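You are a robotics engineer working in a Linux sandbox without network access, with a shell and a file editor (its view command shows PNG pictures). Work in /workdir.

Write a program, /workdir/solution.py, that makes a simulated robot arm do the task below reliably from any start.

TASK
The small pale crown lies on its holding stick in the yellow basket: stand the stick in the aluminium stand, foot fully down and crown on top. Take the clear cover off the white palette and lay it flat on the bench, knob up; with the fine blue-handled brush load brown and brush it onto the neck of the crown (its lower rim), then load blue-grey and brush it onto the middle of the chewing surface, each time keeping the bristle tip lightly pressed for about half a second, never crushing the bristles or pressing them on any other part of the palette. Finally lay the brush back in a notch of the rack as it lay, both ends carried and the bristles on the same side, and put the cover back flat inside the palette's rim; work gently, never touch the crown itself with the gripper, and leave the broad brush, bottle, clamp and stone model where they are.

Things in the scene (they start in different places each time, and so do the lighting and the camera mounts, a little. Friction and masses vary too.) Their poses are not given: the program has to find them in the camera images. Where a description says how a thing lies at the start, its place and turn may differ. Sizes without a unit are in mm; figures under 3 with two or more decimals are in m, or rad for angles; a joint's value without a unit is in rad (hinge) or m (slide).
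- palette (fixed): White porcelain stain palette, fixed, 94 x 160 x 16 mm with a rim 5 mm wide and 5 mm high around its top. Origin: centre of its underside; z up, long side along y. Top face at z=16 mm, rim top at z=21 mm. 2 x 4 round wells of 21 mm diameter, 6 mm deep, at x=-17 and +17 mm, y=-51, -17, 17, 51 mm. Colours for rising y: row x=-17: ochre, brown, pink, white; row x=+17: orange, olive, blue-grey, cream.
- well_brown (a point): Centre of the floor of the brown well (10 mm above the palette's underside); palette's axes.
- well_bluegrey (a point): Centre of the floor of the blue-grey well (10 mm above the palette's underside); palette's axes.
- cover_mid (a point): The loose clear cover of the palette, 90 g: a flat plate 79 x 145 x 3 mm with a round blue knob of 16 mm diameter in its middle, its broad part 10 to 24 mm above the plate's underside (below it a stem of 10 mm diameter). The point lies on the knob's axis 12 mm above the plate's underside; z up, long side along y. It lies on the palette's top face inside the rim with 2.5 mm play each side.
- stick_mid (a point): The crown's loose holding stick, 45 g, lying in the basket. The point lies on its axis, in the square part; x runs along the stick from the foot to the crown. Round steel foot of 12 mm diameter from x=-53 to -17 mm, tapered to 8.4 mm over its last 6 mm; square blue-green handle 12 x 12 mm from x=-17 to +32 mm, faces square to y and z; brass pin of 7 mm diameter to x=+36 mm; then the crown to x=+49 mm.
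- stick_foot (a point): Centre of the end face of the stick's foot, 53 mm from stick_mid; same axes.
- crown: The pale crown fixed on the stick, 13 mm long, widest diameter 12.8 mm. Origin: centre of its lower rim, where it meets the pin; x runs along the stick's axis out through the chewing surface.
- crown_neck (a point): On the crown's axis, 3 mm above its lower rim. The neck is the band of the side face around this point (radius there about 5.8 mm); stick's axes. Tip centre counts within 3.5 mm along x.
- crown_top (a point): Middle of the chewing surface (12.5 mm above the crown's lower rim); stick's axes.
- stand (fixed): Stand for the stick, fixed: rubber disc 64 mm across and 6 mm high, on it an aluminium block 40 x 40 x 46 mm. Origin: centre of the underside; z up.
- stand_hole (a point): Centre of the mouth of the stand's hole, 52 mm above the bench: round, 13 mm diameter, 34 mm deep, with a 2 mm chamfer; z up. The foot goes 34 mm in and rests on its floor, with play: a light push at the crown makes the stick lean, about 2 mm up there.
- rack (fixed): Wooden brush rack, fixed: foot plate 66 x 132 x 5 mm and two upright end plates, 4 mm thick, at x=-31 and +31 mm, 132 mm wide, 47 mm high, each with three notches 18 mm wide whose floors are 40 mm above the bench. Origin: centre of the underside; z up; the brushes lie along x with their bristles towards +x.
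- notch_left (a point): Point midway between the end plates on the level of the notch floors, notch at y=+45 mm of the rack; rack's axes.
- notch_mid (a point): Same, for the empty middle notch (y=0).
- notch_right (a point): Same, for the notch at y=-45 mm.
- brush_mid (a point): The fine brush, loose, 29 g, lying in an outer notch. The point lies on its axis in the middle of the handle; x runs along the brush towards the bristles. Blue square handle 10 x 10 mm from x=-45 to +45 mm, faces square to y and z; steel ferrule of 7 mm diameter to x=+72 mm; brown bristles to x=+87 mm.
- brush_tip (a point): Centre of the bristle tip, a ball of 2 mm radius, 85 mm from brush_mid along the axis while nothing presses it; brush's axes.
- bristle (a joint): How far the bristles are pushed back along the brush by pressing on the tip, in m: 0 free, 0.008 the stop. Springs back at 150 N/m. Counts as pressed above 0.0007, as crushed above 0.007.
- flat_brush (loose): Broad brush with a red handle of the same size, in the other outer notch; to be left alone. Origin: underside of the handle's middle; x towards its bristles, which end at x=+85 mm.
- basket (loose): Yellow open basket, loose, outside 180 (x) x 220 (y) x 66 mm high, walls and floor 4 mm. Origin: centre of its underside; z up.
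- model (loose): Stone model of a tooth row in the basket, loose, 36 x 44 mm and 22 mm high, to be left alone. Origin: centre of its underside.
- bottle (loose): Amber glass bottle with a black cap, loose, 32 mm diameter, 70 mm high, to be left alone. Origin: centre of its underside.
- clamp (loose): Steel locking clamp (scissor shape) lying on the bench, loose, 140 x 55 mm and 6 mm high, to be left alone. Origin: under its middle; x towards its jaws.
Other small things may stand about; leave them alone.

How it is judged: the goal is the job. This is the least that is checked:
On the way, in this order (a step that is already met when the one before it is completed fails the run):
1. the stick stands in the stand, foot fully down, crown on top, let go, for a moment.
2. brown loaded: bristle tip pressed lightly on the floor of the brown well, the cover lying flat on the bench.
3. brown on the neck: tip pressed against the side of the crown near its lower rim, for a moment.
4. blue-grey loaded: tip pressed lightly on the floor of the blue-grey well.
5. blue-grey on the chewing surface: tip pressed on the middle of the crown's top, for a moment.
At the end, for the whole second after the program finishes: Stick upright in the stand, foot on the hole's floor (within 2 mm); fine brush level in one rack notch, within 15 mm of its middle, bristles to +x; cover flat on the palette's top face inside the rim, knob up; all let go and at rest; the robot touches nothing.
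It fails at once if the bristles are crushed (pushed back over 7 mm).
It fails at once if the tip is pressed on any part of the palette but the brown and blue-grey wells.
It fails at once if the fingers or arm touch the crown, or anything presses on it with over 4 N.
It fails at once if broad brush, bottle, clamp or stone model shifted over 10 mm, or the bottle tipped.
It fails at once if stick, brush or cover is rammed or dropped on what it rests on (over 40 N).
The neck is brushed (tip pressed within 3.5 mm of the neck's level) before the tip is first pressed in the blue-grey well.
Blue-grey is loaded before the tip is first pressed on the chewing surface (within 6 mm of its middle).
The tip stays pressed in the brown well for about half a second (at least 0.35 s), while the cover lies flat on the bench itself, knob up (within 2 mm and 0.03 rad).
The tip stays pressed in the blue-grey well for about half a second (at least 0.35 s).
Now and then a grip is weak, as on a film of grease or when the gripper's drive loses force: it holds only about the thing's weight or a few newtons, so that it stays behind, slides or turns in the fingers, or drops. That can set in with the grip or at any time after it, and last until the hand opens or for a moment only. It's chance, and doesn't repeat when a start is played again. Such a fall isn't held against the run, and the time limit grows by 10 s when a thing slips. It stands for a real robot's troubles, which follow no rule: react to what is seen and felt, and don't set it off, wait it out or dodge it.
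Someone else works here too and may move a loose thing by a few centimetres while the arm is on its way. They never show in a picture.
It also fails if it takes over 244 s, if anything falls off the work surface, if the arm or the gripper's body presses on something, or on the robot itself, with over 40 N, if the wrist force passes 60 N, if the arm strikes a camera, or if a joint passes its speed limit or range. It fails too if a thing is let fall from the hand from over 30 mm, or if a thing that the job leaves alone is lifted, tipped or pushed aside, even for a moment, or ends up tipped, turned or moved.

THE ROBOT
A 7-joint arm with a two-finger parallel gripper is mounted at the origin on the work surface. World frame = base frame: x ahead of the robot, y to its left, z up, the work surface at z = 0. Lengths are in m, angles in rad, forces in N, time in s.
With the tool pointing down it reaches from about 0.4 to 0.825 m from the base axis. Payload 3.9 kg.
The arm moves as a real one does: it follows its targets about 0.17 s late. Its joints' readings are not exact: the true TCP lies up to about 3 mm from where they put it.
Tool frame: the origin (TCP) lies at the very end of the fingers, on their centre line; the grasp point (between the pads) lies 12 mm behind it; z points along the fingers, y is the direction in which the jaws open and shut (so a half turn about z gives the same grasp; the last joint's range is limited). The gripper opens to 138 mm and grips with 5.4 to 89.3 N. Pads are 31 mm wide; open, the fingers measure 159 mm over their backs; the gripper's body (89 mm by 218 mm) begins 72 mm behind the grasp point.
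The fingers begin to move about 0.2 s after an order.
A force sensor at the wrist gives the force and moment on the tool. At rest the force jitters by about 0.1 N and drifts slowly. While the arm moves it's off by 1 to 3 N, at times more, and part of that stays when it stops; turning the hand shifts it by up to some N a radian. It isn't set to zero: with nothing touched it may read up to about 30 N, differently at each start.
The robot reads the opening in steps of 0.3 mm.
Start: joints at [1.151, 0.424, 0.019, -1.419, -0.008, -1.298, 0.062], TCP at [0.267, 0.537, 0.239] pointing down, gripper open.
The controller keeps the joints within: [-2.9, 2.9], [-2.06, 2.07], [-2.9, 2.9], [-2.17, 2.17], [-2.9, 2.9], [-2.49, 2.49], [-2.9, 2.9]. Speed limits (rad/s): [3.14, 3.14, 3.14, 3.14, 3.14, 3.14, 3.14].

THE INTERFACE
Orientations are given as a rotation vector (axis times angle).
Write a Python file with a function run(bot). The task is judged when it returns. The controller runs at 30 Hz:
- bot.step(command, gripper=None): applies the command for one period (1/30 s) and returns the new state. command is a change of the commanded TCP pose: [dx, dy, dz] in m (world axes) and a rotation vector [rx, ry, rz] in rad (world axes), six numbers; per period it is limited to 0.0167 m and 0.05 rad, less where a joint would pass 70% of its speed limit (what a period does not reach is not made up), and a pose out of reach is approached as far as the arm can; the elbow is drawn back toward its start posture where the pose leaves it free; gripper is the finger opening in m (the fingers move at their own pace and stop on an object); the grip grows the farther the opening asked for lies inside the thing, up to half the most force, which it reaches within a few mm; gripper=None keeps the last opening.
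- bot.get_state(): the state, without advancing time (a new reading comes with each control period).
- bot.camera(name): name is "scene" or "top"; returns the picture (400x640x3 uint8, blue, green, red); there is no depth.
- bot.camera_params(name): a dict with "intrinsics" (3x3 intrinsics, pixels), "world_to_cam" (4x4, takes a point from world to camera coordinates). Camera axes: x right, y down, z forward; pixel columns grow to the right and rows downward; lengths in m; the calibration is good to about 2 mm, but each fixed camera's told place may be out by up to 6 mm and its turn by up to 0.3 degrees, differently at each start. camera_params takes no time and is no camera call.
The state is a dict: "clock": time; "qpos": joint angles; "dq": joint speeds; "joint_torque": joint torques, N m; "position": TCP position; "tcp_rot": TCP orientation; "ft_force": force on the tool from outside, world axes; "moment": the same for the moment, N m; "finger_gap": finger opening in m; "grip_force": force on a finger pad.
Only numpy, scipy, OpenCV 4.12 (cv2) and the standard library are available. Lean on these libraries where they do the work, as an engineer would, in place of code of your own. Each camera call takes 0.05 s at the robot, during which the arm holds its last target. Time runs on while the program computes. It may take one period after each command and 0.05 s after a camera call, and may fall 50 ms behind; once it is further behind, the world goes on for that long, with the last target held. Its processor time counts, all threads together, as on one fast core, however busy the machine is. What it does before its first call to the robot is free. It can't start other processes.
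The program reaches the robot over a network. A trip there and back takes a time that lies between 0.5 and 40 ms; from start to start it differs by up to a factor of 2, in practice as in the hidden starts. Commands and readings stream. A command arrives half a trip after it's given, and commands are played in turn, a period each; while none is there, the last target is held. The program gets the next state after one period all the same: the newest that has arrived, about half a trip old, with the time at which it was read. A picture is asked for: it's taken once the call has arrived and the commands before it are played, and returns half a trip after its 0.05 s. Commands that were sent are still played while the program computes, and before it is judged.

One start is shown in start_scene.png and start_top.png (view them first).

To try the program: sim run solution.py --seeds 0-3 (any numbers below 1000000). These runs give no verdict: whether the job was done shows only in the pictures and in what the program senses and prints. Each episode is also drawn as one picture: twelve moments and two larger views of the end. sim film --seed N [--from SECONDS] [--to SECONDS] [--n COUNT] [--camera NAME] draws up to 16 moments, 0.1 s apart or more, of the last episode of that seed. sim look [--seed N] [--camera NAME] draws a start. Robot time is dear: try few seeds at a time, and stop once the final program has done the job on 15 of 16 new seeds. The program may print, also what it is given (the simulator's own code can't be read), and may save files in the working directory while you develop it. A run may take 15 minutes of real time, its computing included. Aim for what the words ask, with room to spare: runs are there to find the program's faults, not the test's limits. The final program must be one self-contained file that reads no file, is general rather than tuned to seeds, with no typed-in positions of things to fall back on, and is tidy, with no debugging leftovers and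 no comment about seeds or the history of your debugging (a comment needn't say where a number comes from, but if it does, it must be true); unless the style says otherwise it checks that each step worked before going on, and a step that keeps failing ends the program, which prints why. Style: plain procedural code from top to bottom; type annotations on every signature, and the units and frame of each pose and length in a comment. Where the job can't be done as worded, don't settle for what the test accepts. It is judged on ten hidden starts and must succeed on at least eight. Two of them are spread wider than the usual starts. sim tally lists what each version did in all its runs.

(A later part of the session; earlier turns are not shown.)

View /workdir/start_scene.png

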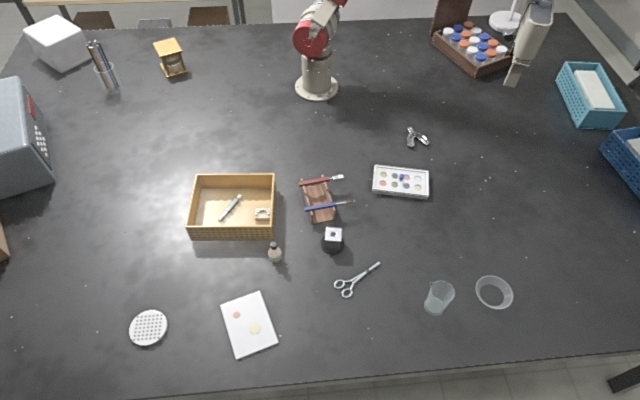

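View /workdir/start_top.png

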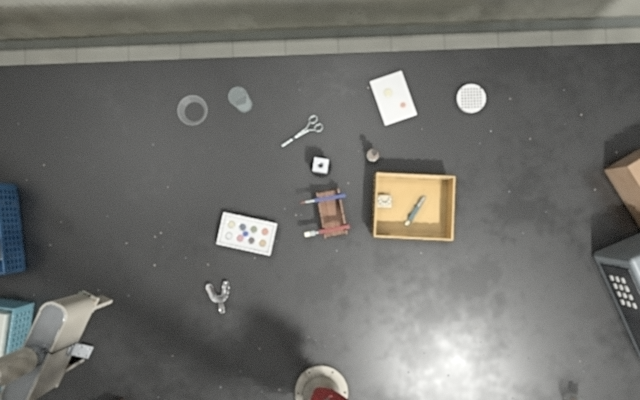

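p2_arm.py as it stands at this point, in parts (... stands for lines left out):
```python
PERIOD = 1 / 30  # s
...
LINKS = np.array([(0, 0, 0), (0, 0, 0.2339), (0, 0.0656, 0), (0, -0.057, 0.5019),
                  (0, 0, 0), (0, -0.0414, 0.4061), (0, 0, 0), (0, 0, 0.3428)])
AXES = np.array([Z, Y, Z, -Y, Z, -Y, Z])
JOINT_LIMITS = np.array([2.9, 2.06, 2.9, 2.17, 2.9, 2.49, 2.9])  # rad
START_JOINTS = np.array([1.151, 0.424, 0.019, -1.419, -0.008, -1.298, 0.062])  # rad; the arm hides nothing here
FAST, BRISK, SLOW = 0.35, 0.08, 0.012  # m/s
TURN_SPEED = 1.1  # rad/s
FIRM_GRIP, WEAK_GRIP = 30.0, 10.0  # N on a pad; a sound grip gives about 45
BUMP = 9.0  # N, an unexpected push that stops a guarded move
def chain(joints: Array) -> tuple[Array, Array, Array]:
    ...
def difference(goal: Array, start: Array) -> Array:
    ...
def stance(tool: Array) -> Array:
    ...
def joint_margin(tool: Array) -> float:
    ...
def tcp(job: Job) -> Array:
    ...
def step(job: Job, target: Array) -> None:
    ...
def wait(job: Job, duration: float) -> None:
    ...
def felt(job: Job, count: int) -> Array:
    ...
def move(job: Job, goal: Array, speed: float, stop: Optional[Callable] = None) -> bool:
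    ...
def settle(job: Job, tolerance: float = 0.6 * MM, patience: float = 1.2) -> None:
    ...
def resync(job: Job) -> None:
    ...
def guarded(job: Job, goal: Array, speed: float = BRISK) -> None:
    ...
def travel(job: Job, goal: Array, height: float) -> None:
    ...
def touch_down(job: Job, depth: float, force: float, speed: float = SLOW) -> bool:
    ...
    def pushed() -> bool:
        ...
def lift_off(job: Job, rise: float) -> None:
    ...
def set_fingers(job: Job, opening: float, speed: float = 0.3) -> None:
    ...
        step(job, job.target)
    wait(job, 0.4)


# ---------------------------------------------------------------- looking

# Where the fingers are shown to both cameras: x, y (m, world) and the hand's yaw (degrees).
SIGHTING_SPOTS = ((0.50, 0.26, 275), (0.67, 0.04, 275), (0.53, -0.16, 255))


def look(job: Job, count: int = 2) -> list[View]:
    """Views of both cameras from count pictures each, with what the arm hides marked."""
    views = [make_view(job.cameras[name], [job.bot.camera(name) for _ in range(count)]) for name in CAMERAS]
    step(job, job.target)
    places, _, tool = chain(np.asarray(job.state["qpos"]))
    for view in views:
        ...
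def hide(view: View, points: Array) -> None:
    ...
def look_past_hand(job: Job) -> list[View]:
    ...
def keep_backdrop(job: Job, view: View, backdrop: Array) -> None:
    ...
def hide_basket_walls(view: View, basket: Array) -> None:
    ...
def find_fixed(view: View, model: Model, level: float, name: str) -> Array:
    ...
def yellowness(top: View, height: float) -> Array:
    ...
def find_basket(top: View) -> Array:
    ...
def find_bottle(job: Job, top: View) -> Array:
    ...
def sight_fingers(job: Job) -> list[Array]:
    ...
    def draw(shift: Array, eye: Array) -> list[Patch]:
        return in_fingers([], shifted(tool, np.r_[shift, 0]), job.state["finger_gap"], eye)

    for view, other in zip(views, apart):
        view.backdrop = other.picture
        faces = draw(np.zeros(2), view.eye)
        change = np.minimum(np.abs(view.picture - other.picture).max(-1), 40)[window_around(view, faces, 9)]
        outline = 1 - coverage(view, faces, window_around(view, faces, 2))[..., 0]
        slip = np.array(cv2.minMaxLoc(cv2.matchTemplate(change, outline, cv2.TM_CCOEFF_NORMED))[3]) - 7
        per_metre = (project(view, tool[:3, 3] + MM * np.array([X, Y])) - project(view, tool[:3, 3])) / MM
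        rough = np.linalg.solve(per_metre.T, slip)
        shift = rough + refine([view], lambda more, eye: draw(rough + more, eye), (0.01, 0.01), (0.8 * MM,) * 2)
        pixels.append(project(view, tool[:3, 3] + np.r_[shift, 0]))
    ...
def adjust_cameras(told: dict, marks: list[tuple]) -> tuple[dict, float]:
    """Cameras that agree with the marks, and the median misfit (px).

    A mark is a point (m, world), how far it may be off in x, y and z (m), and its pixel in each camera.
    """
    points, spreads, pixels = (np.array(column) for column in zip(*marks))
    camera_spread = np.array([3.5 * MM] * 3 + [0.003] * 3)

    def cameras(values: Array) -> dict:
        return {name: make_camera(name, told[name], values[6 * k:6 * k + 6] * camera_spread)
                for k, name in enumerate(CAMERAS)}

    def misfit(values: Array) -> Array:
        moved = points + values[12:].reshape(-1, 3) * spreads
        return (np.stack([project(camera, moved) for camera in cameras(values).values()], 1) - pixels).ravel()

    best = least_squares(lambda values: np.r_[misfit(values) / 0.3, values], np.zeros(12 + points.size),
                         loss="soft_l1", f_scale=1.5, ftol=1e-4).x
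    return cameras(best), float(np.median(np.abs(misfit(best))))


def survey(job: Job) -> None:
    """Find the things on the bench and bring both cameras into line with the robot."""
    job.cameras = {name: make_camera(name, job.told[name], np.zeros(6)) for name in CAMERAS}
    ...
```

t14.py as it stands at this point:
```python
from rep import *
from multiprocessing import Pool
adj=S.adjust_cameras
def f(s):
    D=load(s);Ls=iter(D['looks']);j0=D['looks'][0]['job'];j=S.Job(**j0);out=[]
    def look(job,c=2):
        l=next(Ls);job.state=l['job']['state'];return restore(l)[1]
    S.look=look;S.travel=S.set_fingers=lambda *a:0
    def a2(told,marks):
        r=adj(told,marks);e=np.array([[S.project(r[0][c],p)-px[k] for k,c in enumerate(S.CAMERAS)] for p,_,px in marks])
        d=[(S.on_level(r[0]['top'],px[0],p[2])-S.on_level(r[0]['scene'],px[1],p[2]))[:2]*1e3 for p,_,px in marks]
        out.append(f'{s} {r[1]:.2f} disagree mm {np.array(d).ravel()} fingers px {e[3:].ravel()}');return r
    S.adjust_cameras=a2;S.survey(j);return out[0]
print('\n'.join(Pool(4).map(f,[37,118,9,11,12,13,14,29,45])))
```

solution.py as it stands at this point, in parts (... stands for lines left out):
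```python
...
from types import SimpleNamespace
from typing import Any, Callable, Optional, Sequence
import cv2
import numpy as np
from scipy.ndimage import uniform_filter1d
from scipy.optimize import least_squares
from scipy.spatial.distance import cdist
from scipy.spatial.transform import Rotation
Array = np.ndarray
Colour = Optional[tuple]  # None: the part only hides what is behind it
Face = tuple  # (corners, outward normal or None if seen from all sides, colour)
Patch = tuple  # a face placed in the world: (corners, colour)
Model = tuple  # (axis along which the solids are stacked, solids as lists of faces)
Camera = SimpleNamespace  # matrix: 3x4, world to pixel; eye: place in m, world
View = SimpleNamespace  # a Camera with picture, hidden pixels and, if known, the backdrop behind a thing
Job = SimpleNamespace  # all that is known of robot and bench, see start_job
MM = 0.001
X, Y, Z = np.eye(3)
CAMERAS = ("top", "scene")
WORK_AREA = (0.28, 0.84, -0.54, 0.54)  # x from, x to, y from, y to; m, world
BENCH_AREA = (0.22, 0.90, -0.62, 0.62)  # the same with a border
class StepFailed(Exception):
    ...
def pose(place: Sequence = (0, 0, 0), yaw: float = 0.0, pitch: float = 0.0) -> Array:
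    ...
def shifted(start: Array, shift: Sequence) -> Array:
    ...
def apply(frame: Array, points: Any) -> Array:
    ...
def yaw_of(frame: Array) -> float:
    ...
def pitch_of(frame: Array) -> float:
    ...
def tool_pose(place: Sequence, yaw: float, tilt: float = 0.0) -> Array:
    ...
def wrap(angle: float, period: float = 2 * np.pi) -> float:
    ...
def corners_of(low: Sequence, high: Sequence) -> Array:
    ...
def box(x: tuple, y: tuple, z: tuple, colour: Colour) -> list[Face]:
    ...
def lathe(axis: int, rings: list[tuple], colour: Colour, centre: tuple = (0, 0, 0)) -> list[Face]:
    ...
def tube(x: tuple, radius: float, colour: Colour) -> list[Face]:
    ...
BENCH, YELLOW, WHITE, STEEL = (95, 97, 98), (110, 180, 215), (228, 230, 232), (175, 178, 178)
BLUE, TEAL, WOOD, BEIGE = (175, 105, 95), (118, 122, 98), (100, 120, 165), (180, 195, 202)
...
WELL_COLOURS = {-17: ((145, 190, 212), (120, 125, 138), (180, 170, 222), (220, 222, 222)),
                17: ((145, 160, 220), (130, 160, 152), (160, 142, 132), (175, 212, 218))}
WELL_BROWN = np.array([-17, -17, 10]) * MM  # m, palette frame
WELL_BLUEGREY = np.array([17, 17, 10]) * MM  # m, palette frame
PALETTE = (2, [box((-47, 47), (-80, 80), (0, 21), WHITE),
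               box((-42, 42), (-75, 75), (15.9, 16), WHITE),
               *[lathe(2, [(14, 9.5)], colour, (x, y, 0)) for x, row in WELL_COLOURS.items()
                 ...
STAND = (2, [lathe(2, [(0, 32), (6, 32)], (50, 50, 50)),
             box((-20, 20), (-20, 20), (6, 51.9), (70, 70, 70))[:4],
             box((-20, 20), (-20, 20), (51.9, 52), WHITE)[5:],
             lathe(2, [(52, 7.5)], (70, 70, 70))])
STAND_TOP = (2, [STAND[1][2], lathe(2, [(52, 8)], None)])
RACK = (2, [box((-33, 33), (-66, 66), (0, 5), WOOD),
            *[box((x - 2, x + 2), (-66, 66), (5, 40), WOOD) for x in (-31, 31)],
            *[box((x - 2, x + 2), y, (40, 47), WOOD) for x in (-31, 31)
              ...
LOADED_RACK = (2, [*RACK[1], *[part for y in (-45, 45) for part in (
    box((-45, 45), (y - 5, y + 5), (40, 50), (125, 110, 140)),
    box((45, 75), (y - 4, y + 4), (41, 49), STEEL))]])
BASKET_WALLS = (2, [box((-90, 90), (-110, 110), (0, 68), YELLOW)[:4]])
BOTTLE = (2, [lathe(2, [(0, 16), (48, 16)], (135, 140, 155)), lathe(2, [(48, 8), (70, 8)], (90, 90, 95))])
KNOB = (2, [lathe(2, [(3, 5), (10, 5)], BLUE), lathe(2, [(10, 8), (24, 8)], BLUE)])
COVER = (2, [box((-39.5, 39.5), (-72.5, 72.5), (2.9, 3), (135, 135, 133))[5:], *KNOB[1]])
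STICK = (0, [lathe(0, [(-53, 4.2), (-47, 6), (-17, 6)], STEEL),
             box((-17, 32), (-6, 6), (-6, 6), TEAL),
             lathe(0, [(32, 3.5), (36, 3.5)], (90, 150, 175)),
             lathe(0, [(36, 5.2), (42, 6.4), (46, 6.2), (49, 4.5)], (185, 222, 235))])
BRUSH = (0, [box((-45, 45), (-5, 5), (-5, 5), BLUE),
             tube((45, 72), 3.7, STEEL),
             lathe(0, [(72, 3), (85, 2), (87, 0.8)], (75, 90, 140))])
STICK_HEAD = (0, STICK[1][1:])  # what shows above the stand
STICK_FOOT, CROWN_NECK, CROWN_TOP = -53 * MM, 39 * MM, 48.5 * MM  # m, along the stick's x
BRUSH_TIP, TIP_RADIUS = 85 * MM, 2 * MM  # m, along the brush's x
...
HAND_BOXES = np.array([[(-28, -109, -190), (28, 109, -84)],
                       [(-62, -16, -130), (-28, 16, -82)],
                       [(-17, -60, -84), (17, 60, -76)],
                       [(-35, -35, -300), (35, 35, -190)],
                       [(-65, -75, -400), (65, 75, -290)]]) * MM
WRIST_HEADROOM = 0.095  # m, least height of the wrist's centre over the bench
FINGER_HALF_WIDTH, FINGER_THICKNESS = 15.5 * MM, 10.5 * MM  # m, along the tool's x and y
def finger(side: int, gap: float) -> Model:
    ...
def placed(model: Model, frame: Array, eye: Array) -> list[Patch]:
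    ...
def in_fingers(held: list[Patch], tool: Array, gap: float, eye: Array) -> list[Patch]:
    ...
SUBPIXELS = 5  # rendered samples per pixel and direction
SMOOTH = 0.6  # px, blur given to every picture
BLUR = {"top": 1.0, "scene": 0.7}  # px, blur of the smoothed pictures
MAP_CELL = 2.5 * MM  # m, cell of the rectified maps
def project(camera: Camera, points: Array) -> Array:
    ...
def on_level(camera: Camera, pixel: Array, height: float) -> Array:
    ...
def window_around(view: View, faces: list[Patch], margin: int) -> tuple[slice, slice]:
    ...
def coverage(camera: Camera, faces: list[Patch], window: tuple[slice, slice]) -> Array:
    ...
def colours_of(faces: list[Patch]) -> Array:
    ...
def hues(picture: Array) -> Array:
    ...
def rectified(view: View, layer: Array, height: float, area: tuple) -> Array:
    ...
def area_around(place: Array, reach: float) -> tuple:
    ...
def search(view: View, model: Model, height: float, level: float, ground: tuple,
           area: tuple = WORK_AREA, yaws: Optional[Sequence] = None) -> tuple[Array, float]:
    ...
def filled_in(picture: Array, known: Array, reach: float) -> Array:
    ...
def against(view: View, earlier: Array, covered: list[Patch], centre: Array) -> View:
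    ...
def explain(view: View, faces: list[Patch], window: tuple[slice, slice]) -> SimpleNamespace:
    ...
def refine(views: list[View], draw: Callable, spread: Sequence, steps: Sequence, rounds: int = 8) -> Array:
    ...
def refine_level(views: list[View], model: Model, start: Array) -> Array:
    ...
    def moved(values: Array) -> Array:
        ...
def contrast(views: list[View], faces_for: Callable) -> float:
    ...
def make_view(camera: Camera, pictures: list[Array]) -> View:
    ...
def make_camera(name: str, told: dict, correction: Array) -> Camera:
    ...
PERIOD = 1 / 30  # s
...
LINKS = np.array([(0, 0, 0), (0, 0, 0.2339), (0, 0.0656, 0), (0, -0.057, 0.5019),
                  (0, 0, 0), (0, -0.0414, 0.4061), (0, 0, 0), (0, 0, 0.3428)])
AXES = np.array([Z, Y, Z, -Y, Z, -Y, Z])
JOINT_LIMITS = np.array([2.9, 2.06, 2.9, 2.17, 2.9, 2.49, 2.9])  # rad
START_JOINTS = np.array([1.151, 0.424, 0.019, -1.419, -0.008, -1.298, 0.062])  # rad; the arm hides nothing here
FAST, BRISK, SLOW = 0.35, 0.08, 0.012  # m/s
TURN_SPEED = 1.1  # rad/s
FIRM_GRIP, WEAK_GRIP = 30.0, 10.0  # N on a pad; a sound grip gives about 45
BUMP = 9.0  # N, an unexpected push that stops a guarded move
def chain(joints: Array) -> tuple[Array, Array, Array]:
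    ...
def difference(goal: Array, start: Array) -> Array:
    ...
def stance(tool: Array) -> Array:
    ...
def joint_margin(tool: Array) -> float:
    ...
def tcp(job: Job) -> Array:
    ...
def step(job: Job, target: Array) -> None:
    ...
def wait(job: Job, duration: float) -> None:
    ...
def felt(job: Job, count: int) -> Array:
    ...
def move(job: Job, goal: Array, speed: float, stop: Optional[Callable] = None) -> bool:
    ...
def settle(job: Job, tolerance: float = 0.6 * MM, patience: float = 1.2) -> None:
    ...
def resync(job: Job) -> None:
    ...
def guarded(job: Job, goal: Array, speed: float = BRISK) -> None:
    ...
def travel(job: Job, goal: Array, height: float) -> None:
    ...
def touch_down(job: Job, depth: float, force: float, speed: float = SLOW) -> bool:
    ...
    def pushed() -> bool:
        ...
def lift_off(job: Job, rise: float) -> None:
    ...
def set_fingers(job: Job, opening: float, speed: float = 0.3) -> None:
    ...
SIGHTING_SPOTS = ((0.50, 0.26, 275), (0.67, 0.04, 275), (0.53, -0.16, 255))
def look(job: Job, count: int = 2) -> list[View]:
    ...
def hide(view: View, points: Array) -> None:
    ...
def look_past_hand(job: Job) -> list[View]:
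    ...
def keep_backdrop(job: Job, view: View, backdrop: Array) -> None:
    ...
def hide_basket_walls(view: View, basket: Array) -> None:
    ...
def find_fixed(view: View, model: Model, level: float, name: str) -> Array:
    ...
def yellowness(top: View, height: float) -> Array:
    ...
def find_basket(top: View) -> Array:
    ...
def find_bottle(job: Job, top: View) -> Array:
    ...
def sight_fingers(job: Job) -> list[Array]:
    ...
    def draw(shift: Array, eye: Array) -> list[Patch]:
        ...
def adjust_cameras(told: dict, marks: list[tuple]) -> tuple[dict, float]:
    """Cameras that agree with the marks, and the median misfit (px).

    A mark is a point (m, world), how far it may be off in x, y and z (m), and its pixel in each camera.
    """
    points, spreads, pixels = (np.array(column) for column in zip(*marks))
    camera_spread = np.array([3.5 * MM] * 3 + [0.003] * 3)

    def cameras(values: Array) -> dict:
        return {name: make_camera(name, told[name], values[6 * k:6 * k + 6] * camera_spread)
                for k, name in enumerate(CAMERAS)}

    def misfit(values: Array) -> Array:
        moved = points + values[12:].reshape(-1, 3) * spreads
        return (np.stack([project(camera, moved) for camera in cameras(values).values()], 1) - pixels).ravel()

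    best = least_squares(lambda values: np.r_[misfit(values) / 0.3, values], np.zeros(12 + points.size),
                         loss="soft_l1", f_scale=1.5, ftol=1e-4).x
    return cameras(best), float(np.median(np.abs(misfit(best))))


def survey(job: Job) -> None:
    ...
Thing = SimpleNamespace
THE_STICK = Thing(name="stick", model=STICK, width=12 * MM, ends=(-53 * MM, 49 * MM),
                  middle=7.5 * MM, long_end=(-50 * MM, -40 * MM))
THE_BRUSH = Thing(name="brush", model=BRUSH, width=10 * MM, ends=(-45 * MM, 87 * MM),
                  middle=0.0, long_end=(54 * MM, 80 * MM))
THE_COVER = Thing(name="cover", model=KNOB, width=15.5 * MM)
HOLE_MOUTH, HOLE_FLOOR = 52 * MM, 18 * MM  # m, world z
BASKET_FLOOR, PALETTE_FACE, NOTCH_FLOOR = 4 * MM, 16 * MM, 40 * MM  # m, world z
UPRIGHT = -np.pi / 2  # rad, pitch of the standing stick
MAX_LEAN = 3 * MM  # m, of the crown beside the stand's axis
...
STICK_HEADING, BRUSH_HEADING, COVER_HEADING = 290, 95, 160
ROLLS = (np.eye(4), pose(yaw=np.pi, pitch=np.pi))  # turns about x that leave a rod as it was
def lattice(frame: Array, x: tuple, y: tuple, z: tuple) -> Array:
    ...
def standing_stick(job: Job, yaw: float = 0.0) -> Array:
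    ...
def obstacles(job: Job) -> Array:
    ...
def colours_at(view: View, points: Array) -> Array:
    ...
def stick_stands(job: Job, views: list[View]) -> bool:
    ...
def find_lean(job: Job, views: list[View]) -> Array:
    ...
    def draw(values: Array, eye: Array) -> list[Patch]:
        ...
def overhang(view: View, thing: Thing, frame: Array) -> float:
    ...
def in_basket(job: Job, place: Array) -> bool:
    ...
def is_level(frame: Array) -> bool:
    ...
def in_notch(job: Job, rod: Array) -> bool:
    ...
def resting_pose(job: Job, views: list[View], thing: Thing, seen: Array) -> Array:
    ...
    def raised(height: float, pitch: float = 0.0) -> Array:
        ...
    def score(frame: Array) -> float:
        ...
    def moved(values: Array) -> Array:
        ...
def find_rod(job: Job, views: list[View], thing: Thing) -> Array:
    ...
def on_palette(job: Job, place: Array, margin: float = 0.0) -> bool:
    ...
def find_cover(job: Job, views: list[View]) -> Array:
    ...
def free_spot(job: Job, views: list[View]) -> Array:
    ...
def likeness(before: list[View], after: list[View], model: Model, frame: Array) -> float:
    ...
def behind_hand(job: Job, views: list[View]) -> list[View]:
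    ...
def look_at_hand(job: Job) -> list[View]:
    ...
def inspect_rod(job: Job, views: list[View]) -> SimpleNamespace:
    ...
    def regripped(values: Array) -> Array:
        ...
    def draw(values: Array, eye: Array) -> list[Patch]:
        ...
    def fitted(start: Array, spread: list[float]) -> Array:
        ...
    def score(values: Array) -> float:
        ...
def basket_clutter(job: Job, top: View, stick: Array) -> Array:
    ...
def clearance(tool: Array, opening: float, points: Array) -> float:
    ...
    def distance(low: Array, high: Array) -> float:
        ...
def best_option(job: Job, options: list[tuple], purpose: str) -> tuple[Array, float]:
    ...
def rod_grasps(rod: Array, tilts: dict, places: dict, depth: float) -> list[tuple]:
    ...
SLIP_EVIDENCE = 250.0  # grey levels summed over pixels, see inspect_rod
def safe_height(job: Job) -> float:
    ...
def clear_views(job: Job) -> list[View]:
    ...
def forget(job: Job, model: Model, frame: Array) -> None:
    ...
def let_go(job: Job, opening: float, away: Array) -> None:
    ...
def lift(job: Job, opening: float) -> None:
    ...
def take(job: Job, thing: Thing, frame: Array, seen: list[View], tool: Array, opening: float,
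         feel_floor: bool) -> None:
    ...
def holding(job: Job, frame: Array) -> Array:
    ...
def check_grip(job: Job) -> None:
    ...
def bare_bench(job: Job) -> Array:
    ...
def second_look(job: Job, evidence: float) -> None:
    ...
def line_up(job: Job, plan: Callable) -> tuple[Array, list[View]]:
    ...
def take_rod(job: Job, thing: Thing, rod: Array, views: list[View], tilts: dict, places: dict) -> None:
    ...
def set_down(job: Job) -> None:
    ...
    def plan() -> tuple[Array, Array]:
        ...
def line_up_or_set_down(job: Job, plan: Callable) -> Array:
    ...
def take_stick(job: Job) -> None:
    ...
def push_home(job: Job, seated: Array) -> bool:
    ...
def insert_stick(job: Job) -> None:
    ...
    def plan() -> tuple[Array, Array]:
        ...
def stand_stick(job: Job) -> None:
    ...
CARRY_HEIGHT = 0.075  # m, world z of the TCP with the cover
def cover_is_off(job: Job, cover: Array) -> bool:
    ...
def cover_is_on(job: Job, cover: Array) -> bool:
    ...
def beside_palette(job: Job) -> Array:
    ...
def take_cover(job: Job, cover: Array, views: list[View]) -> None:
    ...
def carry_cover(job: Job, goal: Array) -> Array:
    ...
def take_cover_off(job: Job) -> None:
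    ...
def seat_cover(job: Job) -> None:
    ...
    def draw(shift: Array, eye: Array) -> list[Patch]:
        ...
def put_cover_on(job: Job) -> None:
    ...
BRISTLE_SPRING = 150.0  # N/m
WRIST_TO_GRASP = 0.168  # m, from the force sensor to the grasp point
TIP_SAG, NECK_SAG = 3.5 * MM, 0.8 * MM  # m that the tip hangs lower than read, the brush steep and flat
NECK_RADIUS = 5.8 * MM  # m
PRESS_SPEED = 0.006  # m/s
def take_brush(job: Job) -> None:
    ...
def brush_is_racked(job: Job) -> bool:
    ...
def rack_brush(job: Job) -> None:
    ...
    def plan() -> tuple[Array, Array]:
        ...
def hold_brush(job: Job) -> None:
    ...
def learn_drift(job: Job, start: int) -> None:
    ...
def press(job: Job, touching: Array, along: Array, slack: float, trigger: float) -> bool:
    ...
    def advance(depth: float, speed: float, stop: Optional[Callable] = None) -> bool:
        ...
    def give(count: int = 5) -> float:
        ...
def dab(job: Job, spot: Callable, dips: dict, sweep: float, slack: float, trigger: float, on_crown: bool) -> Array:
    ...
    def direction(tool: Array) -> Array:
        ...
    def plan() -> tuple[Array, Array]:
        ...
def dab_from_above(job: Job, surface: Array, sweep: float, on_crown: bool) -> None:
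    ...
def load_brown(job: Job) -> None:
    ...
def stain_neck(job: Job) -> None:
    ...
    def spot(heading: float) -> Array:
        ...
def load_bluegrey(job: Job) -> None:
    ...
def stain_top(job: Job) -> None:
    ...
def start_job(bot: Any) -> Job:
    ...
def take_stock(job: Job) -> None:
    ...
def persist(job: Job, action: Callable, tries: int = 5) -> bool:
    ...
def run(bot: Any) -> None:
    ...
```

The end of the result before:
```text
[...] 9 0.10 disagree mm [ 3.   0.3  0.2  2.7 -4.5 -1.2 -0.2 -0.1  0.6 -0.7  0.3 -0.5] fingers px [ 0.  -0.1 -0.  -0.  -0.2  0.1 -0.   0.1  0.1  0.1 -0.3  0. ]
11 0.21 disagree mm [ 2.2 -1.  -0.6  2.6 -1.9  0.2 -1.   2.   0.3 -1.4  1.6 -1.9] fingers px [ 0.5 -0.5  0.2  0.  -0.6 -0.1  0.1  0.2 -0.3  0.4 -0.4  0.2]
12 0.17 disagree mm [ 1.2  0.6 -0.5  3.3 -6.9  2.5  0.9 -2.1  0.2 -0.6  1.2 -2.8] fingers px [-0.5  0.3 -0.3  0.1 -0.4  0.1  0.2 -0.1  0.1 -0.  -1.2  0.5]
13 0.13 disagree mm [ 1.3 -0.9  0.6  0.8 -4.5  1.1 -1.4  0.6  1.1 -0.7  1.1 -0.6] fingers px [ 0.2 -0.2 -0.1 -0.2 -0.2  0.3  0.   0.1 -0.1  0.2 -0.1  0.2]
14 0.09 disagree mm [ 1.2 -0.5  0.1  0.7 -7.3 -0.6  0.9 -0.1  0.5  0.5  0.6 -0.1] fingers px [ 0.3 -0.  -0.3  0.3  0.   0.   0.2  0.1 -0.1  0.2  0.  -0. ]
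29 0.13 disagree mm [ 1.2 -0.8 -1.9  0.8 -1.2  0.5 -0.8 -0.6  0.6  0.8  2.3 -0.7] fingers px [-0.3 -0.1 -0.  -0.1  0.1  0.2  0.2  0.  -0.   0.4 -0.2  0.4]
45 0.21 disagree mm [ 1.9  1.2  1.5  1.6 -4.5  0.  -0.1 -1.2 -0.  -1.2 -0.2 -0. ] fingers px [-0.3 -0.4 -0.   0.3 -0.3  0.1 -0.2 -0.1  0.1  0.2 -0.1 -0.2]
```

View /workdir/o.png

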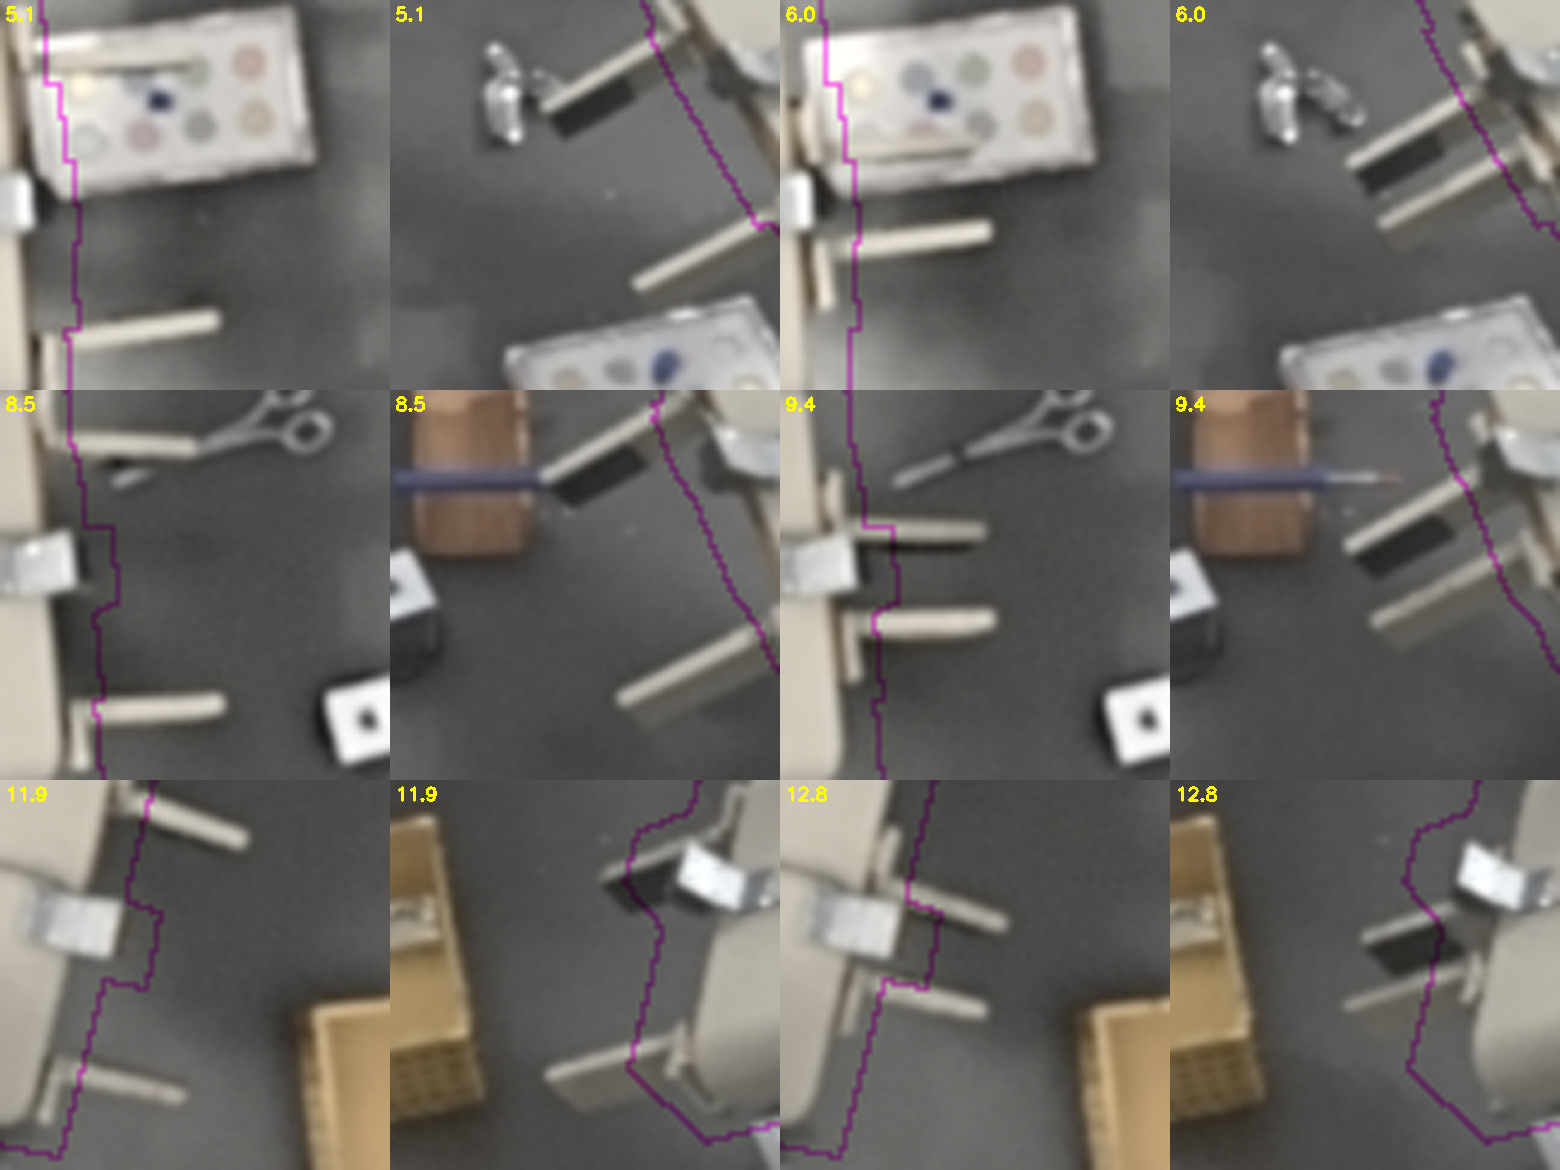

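```bash
cd /workdir && python3 - <<'P'
s=open('p2_arm.py').read()
i=s.index("        faces = draw(np.zeros(2), view.eye)\n        change");j=s.index("        shift = rough + refine")
s=s[:i]+'''        per_metre = (project(view, tool[:3, 3] + MM * np.array([X, Y])) - project(view, tool[:3, 3])) / MM
        trials = [np.linalg.solve(per_metre.T, (across, down)) for across in SIGHTING_PIXELS for down in SIGHTING_PIXELS]
        rough = max(trials, key=lambda trial: contrast([view], lambda eye: draw(trial, eye)))
'''+s[j:]
s=s.replace('''(0.53, -0.16, 255))
''','''(0.53, -0.16, 255))
SIGHTING_PIXELS = range(-6, 7, 2)  # how far from their expected pixel the fingers are sought
''').replace("trials = [np.linalg.solve(per_metre.T, (across, down)) for across in SIGHTING_PIXELS for down in SIGHTING_PIXELS]","trials = [np.linalg.solve(per_metre.T, (right, down)) for right in SIGHTING_PIXELS for down in SIGHTING_PIXELS]")
s=s.replace('''    best = least_squares(lambda values: np.r_[misfit(values) / 0.3, values], np.zeros(12 + points.size),
                         loss="soft_l1", f_scale=1.5, ftol=1e-4).x
''','''    best = np.zeros(12 + points.size)
    for loss, scale in (("soft_l1", 1.5), ("cauchy", 2.5)):
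        best = least_squares(lambda values: np.r_[misfit(values) / 0.3, values], best,
                             loss=loss, f_scale=scale, ftol=1e-4).x
''')
open('p2_arm.py','w').write(s)
P
cat p1_vision.py p2_arm.py p3_task.py > lib.py
sed -i 's/\[37,118,9,11,12,13,14,29,45\]/[37,118,9,11,12,13,14,29,45,15,17,18,68,75,3,4,5,6,7,8,10]/; s/S.adjust_cameras=a2;S.survey(j);return out\[0\]/S.adjust_cameras=a2;import time;t=time.process_time();S.survey(j);o=D["looks"][-1]["job"];return out[0].split("disagree")[0]+out[0].split("fingers")[1]+" t %.1f"%(time.process_time()-t)+" change "+str(np.r_[(j.stand-o["stand"])[:2,3],(j.palette-o["palette"])[:2,3]]*1e3)/' t14.py; OMP_NUM_THREADS=1 python3 t14.py
```

```text
37 0.25  px [-0.3 -0.6 -0.5 -0.4 -0.3  0.3 -0.2 -0.1 -0.4  0.3 -0.4  0.1] t 3.4 change [-2.4  0.9 -1.7 -0.2]
118 0.14  px [ 0.8  0.1  0.2  0.  -0.4 -0.   0.2  0.3 -0.1  0.1 -0.3  0.1] t 3.6 change [-1.8  1.3 -0.7  1.3]
9 0.10  px [ 0.  -0.1 -0.  -0.  -0.2  0.2  0.   0.1  0.1  0.1 -0.3  0. ] t 3.8 change [-2.3  2.3  0.1  0.7]
11 0.22  px [ 0.5 -0.4  0.2  0.1 -0.5 -0.1  0.2  0.  -0.3  0.4 -0.4  0.2] t 3.8 change [-2.7  1.7 -1.2  1. ]
12 0.17  px [-0.4  0.3 -0.3  0.  -0.4  0.1  0.1 -0.1  0.1 -0.1 -1.2  0.4] t 3.7 change [-0.4 -1.5 -0.6  0.1]
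13 0.12  px [ 0.3 -0.2 -0.2 -0.2 -0.3  0.3  0.1  0.1 -0.1  0.1 -0.1  0.2] t 3.2 change [-0.2  0.3 -0.5  0.4]
14 0.08  px [ 0.3 -0.1  0.2  0.1  0.1 -0.   0.   0.1  0.   0.2 -0.  -0. ] t 3.1 change [-0.6  2.4  0.2  0.6]
29 0.14  px [-0.3 -0.1 -0.1 -0.1  0.1  0.1  0.3  0.1 -0.   0.4 -0.2  0.1] t 3.7 change [-1.4  1.8 -0.5  1.2]
45 0.20  px [-0.3 -0.4 -0.1  0.2 -0.3  0.1 -0.2 -0.1  0.1  0.2 -0.1 -0.2] t 3.7 change [-0.  -0.3  0.7  1.6]
15 0.08  px [ 0.1 -0.1 -0.3 -0.   0.  -0.1  0.1  0.1  0.   0.2  0.2 -0.1] t 3.3 change [ 0.3 -0.9  0.5  0.5]
17 0.17  px [ 0.1 -0.3 -0.2 -0.1 -0.3 -0.  -0.2 -0.  -0.3  0.  -0.3 -0.3] t 3.2 change [-0.6  0.6 -0.8  1. ]
18 0.17  px [-0.1 -0.3  0.  -0.4 -0.6  0.2 -0.2 -0.   0.2  0.1 -0.5  0.2] t 3.0 change [-1.  -0.8 -0.4  0.7]
68 0.17  px [ 0.  -0.2  0.  -0.3 -0.2  0.2 -0.3  0.2 -0.3  0.4 -0.4 -0. ] t 3.0 change [ 0.7  0.4 -0.8  0.3]
75 0.10  px [-0.   0.2  0.   0.1 -0.  -0.2  0.6  0.1  0.3  0.4 -0.2  0.8] t 3.3 change [-1.2  0.7 -0.3  0.4]
3 0.11  px [ 0.1 -0.   0.2 -0.1 -0.2  0.1  0.1  0.1 -0.1  0.1 -0.4  0.1] t 3.3 change [ 0.6 -0.8  0.7  1.1]
4 0.15  px [ 0.2 -0.1  0.2 -0.  -1.1 -0.2  0.1 -0.   0.8  0.1 -0.2  0.1] t 3.0 change [-0.8 -0.6 -1.3  1.4]
5 0.09  px [-0.1  0.1 -0.2 -0.1 -0.2 -0.1  0.1 -0.1  0.1 -0.  -0.1  0. ] t 3.7 change [-0.6 -1.7 -0.3  0.8]
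6 0.20  px [-0.  -0.8  0.3 -0.  -0.9  0.2 -0.1  0.1  0.8  0.5 -0.1 -0.3] t 3.3 change [-2.5 -2.4 -0.4  1.8]
7 0.12  px [-0.  -0.3 -0.1  0.   0.3  0.2  0.3 -0.1 -0.2  0.3  0.1  0.3] t 3.3 change [ 0.3  1.9 -0.4  1.8]
8 0.11  px [-0.   0.2 -0.3 -0.3 -0.4 -0.   0.  -0.1 -0.3 -0.2 -0.3 -0.1] t 3.1 change [ 1.5  1.9 -0.3  0. ]
10 0.08  px [ 0.1  0.1 -0.1 -0.  -0.3  0.1 -0.1 -0.3  0.  -0.2 -0.1  0. ] t 3.3 change [-4.  -0.1 -1.7  0.8]
```

```bash
cd /workdir && cp lib.py lib_new.py; sed -i 's/\[37,118,9,11,12,13,14,29,45,15,17,18,68,75,3,4,5,6,7,8,10\]/[37,118,9,11,14,29,6,10]/' t14.py
echo old; sed 's/^$//' solution.py > lib.py; OMP_NUM_THREADS=1 python3 t14.py; echo nocauchy; sed 's/, ("cauchy", 2.5)):/,):/' lib_new.py > lib.py; OMP_NUM_THREADS=1 python3 t14.py
```

```text
old
37 0.31  px [-0.2 -0.3  4.9 10.6 -0.1  0.6 -0.8 -1.1 -0.2  0.7 -4.5  8.6] t 4.0 change [-1.1  1.4  0.   0.7]
118 0.14  px [ 3.2 -0.1  0.3 -0.2 -0.5  0.2  0.1 -0.1 -0.1  0.2  0.1  1.4] t 3.9 change [-1.3  1.5 -0.2  1.4]
9 0.10  px [ 0.  -0.1 -0.  -0.  -0.2  0.1 -0.   0.1  0.1  0.1 -0.3  0. ] t 4.0 change [-2.3  2.4  0.   0.9]
11 0.21  px [ 0.5 -0.5  0.2  0.  -0.6 -0.1  0.1  0.2 -0.3  0.4 -0.4  0.2] t 3.8 change [-2.6  1.6 -1.   0.7]
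14 0.09  px [ 0.3 -0.  -0.3  0.3  0.   0.   0.2  0.1 -0.1  0.2  0.  -0. ] t 3.4 change [-0.6  2.   0.4  0.2]
29 0.13  px [-0.3 -0.1 -0.  -0.1  0.1  0.2  0.2  0.  -0.   0.4 -0.2  0.4] t 3.2 change [-1.3  1.8 -0.4  1.2]
6 0.31  px [ 0.9 -0.8  0.4  0.  -1.2  0.2 -0.1  0.1  0.4  0.6  0.1 -0.2] t 4.1 change [-2.6 -2.9 -0.4  0.4]
10 0.12  px [ 0.1  0.1 -0.1 -0.2 -0.3  0.2 -0.3 -0.3  0.  -0.2  0.3  0.8] t 4.5 change [-3.8 -0.7 -1.5  1. ]
nocauchy
37 0.25  px [-0.3 -0.6 -0.5 -0.4 -0.3  0.3 -0.2 -0.1 -0.4  0.3 -0.4  0.1] t 3.3 change [-2.5  0.9 -1.7 -0.2]
118 0.14  px [ 0.8  0.1  0.3  0.  -0.4 -0.1  0.2  0.3 -0.1  0.1 -0.3  0.1] t 3.3 change [-1.9  1.2 -0.7  1.2]
9 0.10  px [ 0.  -0.1 -0.  -0.  -0.2  0.2  0.   0.1  0.1  0.1 -0.3  0. ] t 3.4 change [-2.4  2.3 -0.   0.7]
11 0.21  px [ 0.5 -0.4  0.2  0.1 -0.5 -0.1  0.2  0.  -0.3  0.4 -0.4  0.2] t 3.9 change [-2.7  1.7 -1.2  1. ]
14 0.09  px [ 0.3 -0.1  0.1  0.1  0.1 -0.   0.   0.2  0.   0.2 -0.   0.1] t 3.3 change [-0.6  2.4  0.2  0.5]
29 0.14  px [-0.3 -0.1 -0.  -0.1  0.1  0.1  0.3  0.1 -0.   0.4 -0.2  0.1] t 3.3 change [-1.5  1.7 -0.5  1.2]
6 0.23  px [-0.1 -0.8  0.3  0.1 -0.9  0.2 -0.1  0.1  0.8  0.6 -0.1 -0.2] t 3.4 change [-2.5 -2.3 -0.7  1.9]
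10 0.07  px [ 0.1  0.1 -0.1  0.  -0.3  0.1 -0.1 -0.2  0.  -0.2 -0.1  0.1] t 4.0 change [-3.9  0.  -1.7  0.8]
```

```bash
cd /workdir && sed -i 's/job.state=l\[.job.\]\[.state.\];return restore(l)\[1\]/job.state=l["job"]["state"];V=restore(l)[1];[setattr(v,"backdrop",None) for v in V];return V/' t14.py; cp lib_new.py lib.py; OMP_NUM_THREADS=1 python3 t14.py;  echo nocauchy; sed 's/, ("cauchy", 2.5)):/,):/' lib_new.py > lib.py; OMP_NUM_THREADS=1 python3 t14.py
```

```text
37 0.13  px [-0.2 -0.5 -0.4 -0.2 -0.2  0.3 -0.1 -0.2 -0.2  0.2 -0.2 -0. ] t 3.8 change [-1.5 -0.2 -1.2 -0.6]
118 0.06  px [ 0.7  0.   0.2  0.  -0.4 -0.1  0.2  0.2 -0.1 -0.  -0.2 -0.1] t 3.9 change [-1.  -0.4 -0.7 -0.2]
9 0.08  px [ 0.1 -0.1  0.  -0.1 -0.1  0.2  0.   0.1  0.   0.1 -0.4 -0. ] t 3.7 change [-0.1 -0.2 -0.1 -0.2]
11 0.15  px [ 0.7 -0.5  0.3 -0.1 -0.4 -0.2  0.3 -0.1 -0.2  0.3 -0.4  0.1] t 3.6 change [ 0.   0.1 -0.1  0.1]
14 0.15  px [ 0.4 -0.   0.2  0.1  0.1  0.   0.1  0.2  0.   0.2 -0.   0.1] t 3.7 change [ 0.1  0.4 -0.2  0.5]
29 0.12  px [-0.2 -0.2  0.  -0.2  0.1  0.1  0.3 -0.   0.   0.3 -0.2 -0. ] t 3.2 change [-0.1  0.  -0.2  0.2]
6 0.09  px [ 0.1 -0.9  0.3 -0.  -0.6  0.1  0.   0.   1.1  0.7 -0.  -0.3] t 3.6 change [-0.4  1.5 -0.2  1.2]
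10 0.11  px [ 0.1  0.2 -0.2  0.3 -0.4  0.2 -0.2 -0.  -0.1 -0.2 -0.3  0.1] t 4.2 change [-0.1 -0.2 -0.3 -0.1]
nocauchy
37 0.15  px [-0.2 -0.5 -0.4 -0.2 -0.2  0.3 -0.1 -0.2 -0.2  0.2 -0.2 -0. ] t 3.6 change [-1.5 -0.4 -1.3 -0.6]
118 0.06  px [ 0.7  0.   0.2  0.  -0.4 -0.1  0.2  0.2 -0.1 -0.  -0.2 -0.1] t 3.8 change [-1.  -0.4 -0.7 -0.2]
9 0.08  px [ 0.1 -0.1  0.  -0.1 -0.1  0.2  0.   0.1  0.   0.1 -0.4 -0. ] t 3.2 change [-0.1 -0.2 -0.1 -0.3]
11 0.15  px [ 0.7 -0.5  0.3 -0.1 -0.4 -0.2  0.3 -0.1 -0.2  0.3 -0.4  0.1] t 3.8 change [-0.   0.1 -0.1  0. ]
14 0.15  px [ 0.4 -0.   0.2  0.1  0.1  0.   0.1  0.2  0.   0.2 -0.   0.1] t 3.7 change [ 0.1  0.4 -0.2  0.5]
29 0.12  px [-0.2 -0.2  0.  -0.2  0.1  0.1  0.3 -0.   0.   0.3 -0.2 -0. ] t 3.2 change [-0.1 -0.  -0.2  0.1]
6 0.09  px [ 0.1 -0.9  0.3 -0.  -0.6  0.1  0.   0.   1.   0.7  0.  -0.3] t 4.0 change [-0.4  1.4 -0.3  1.2]
10 0.11  px [ 0.   0.2 -0.2  0.3 -0.4  0.2 -0.2 -0.  -0.1 -0.2 -0.3  0.1] t 3.7 change [-0.1 -0.2 -0.3 -0.1]
```

```bash
cd /workdir && python3 - <<'P'
s=open('p2_arm.py').read()
i=s.index("    best = np.zeros(12 + points.size)");j=s.index("    return cameras(best)")
s=s[:i]+'''    best = least_squares(lambda values: np.r_[misfit(values) / 0.3, values], np.zeros(12 + points.size),
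                         loss="soft_l1", f_scale=1.5, ftol=1e-4).x
'''+s[j:]
open('p2_arm.py','w').write(s)
P
cat p1_vision.py p2_arm.py p3_task.py > lib.py; grep -v '#DEV' lib.py > solution.py; awk 'length>120' solution.py; grep -n -i -e 'note(' -e seed -e debug solution.py; sim run solution.py --seeds 200-203
```

```text
seed 200: ran (162.41 s, 10.54 s of it while the program computed)
  peaks (forces smoothed over 0.04 s; joint_speed as a share of its limit): {'wrist_N': 10.25, 'joint_speed': 0.47}
  printed:
    Done.
seed 201: ran (165.88 s, 10.63 s of it while the program computed)
  peaks (forces smoothed over 0.04 s; joint_speed as a share of its limit): {'wrist_N': 10.73, 'joint_speed': 0.46}
  printed:
    Done.
seed 202: ran (168.29 s, 9.6 s of it while the program computed)
  peaks (forces smoothed over 0.04 s; joint_speed as a share of its limit): {'wrist_N': 11.93, 'joint_speed': 0.52}
  printed:
    Done.
seed 203: ran (166.08 s, 10.16 s of it while the program computed)
  peaks (forces smoothed over 0.04 s; joint_speed as a share of its limit): {'wrist_N': 10.2, 'joint_speed': 0.57}
  printed:
    Done.
seed 200 drawn, picture: /workdir/pics/film_155_200.png
seed 201 drawn, picture: /workdir/pics/film_155_201.png
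seed 202 drawn, picture: /workdir/pics/film_155_202.png
seed 203 drawn, picture: /workdir/pics/film_155_203.png
4 run
```

View /workdir/pics/film_155_200.png

```bash
cd /workdir && sim film --help; sim run solution.py --seeds 204-207
```

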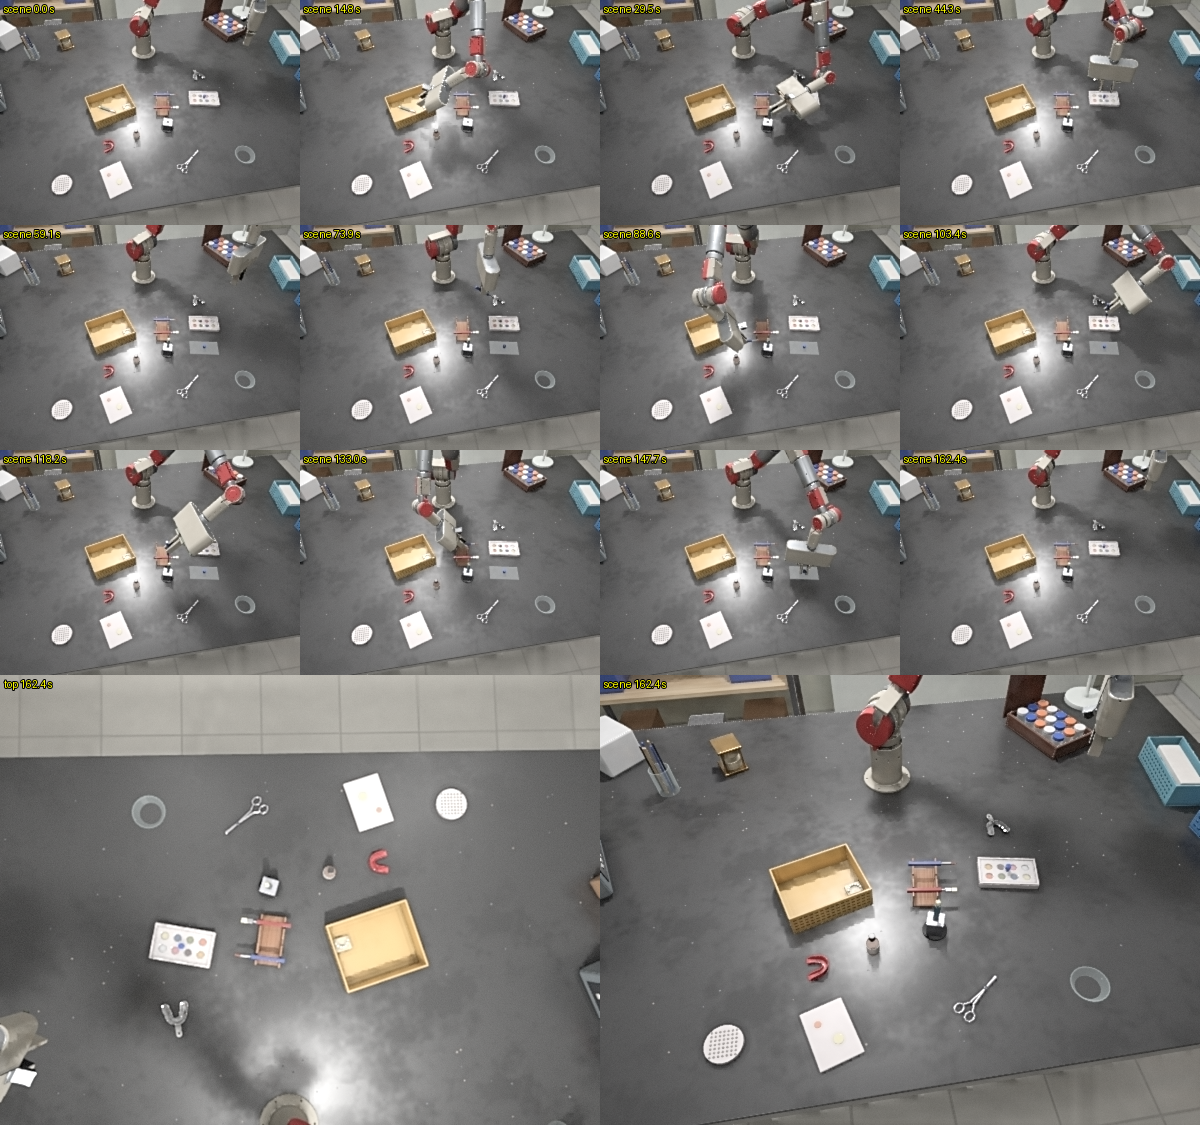

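```text
usage: sim film [-h] [--seed SEED] [--from START] [--to STOP] [--n N]
                [--camera CAMERA]

options:
  -h, --help       show this help message and exit
  --seed SEED
  --from START
  --to STOP
  --n N
  --camera CAMERA
seed 204: ran (178.67 s, 11.11 s of it while the program computed)
  peaks (forces smoothed over 0.04 s; joint_speed as a share of its limit): {'wrist_N': 10.29, 'joint_speed': 0.52}
  printed:
    load_bluegrey: the brush seemed to shift in the fingers; trying again
    Done.
seed 205: ran (187.82 s, 12.89 s of it while the program computed)
  peaks (forces smoothed over 0.04 s; joint_speed as a share of its limit): {'wrist_N': 11.8, 'joint_speed': 0.5}
  printed:
    stand_stick: the stick did not come along firmly; trying again
    Done.
seed 206: ran (162.27 s, 9.24 s of it while the program computed)
  peaks (forces smoothed over 0.04 s; joint_speed as a share of its limit): {'wrist_N': 20.66, 'joint_speed': 0.5}
  printed:
    Done.
seed 207: ran (164.72 s, 10.68 s of it while the program computed)
  peaks (forces smoothed over 0.04 s; joint_speed as a share of its limit): {'wrist_N': 9.36, 'joint_speed': 0.47}
  printed:
    Done.
seed 204 drawn, picture: /workdir/pics/film_159_204.png
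seed 205 drawn, picture: /workdir/pics/film_159_205.png
seed 206 drawn, picture: /workdir/pics/film_159_206.png
seed 207 drawn, picture: /workdir/pics/film_159_207.png
4 run
```

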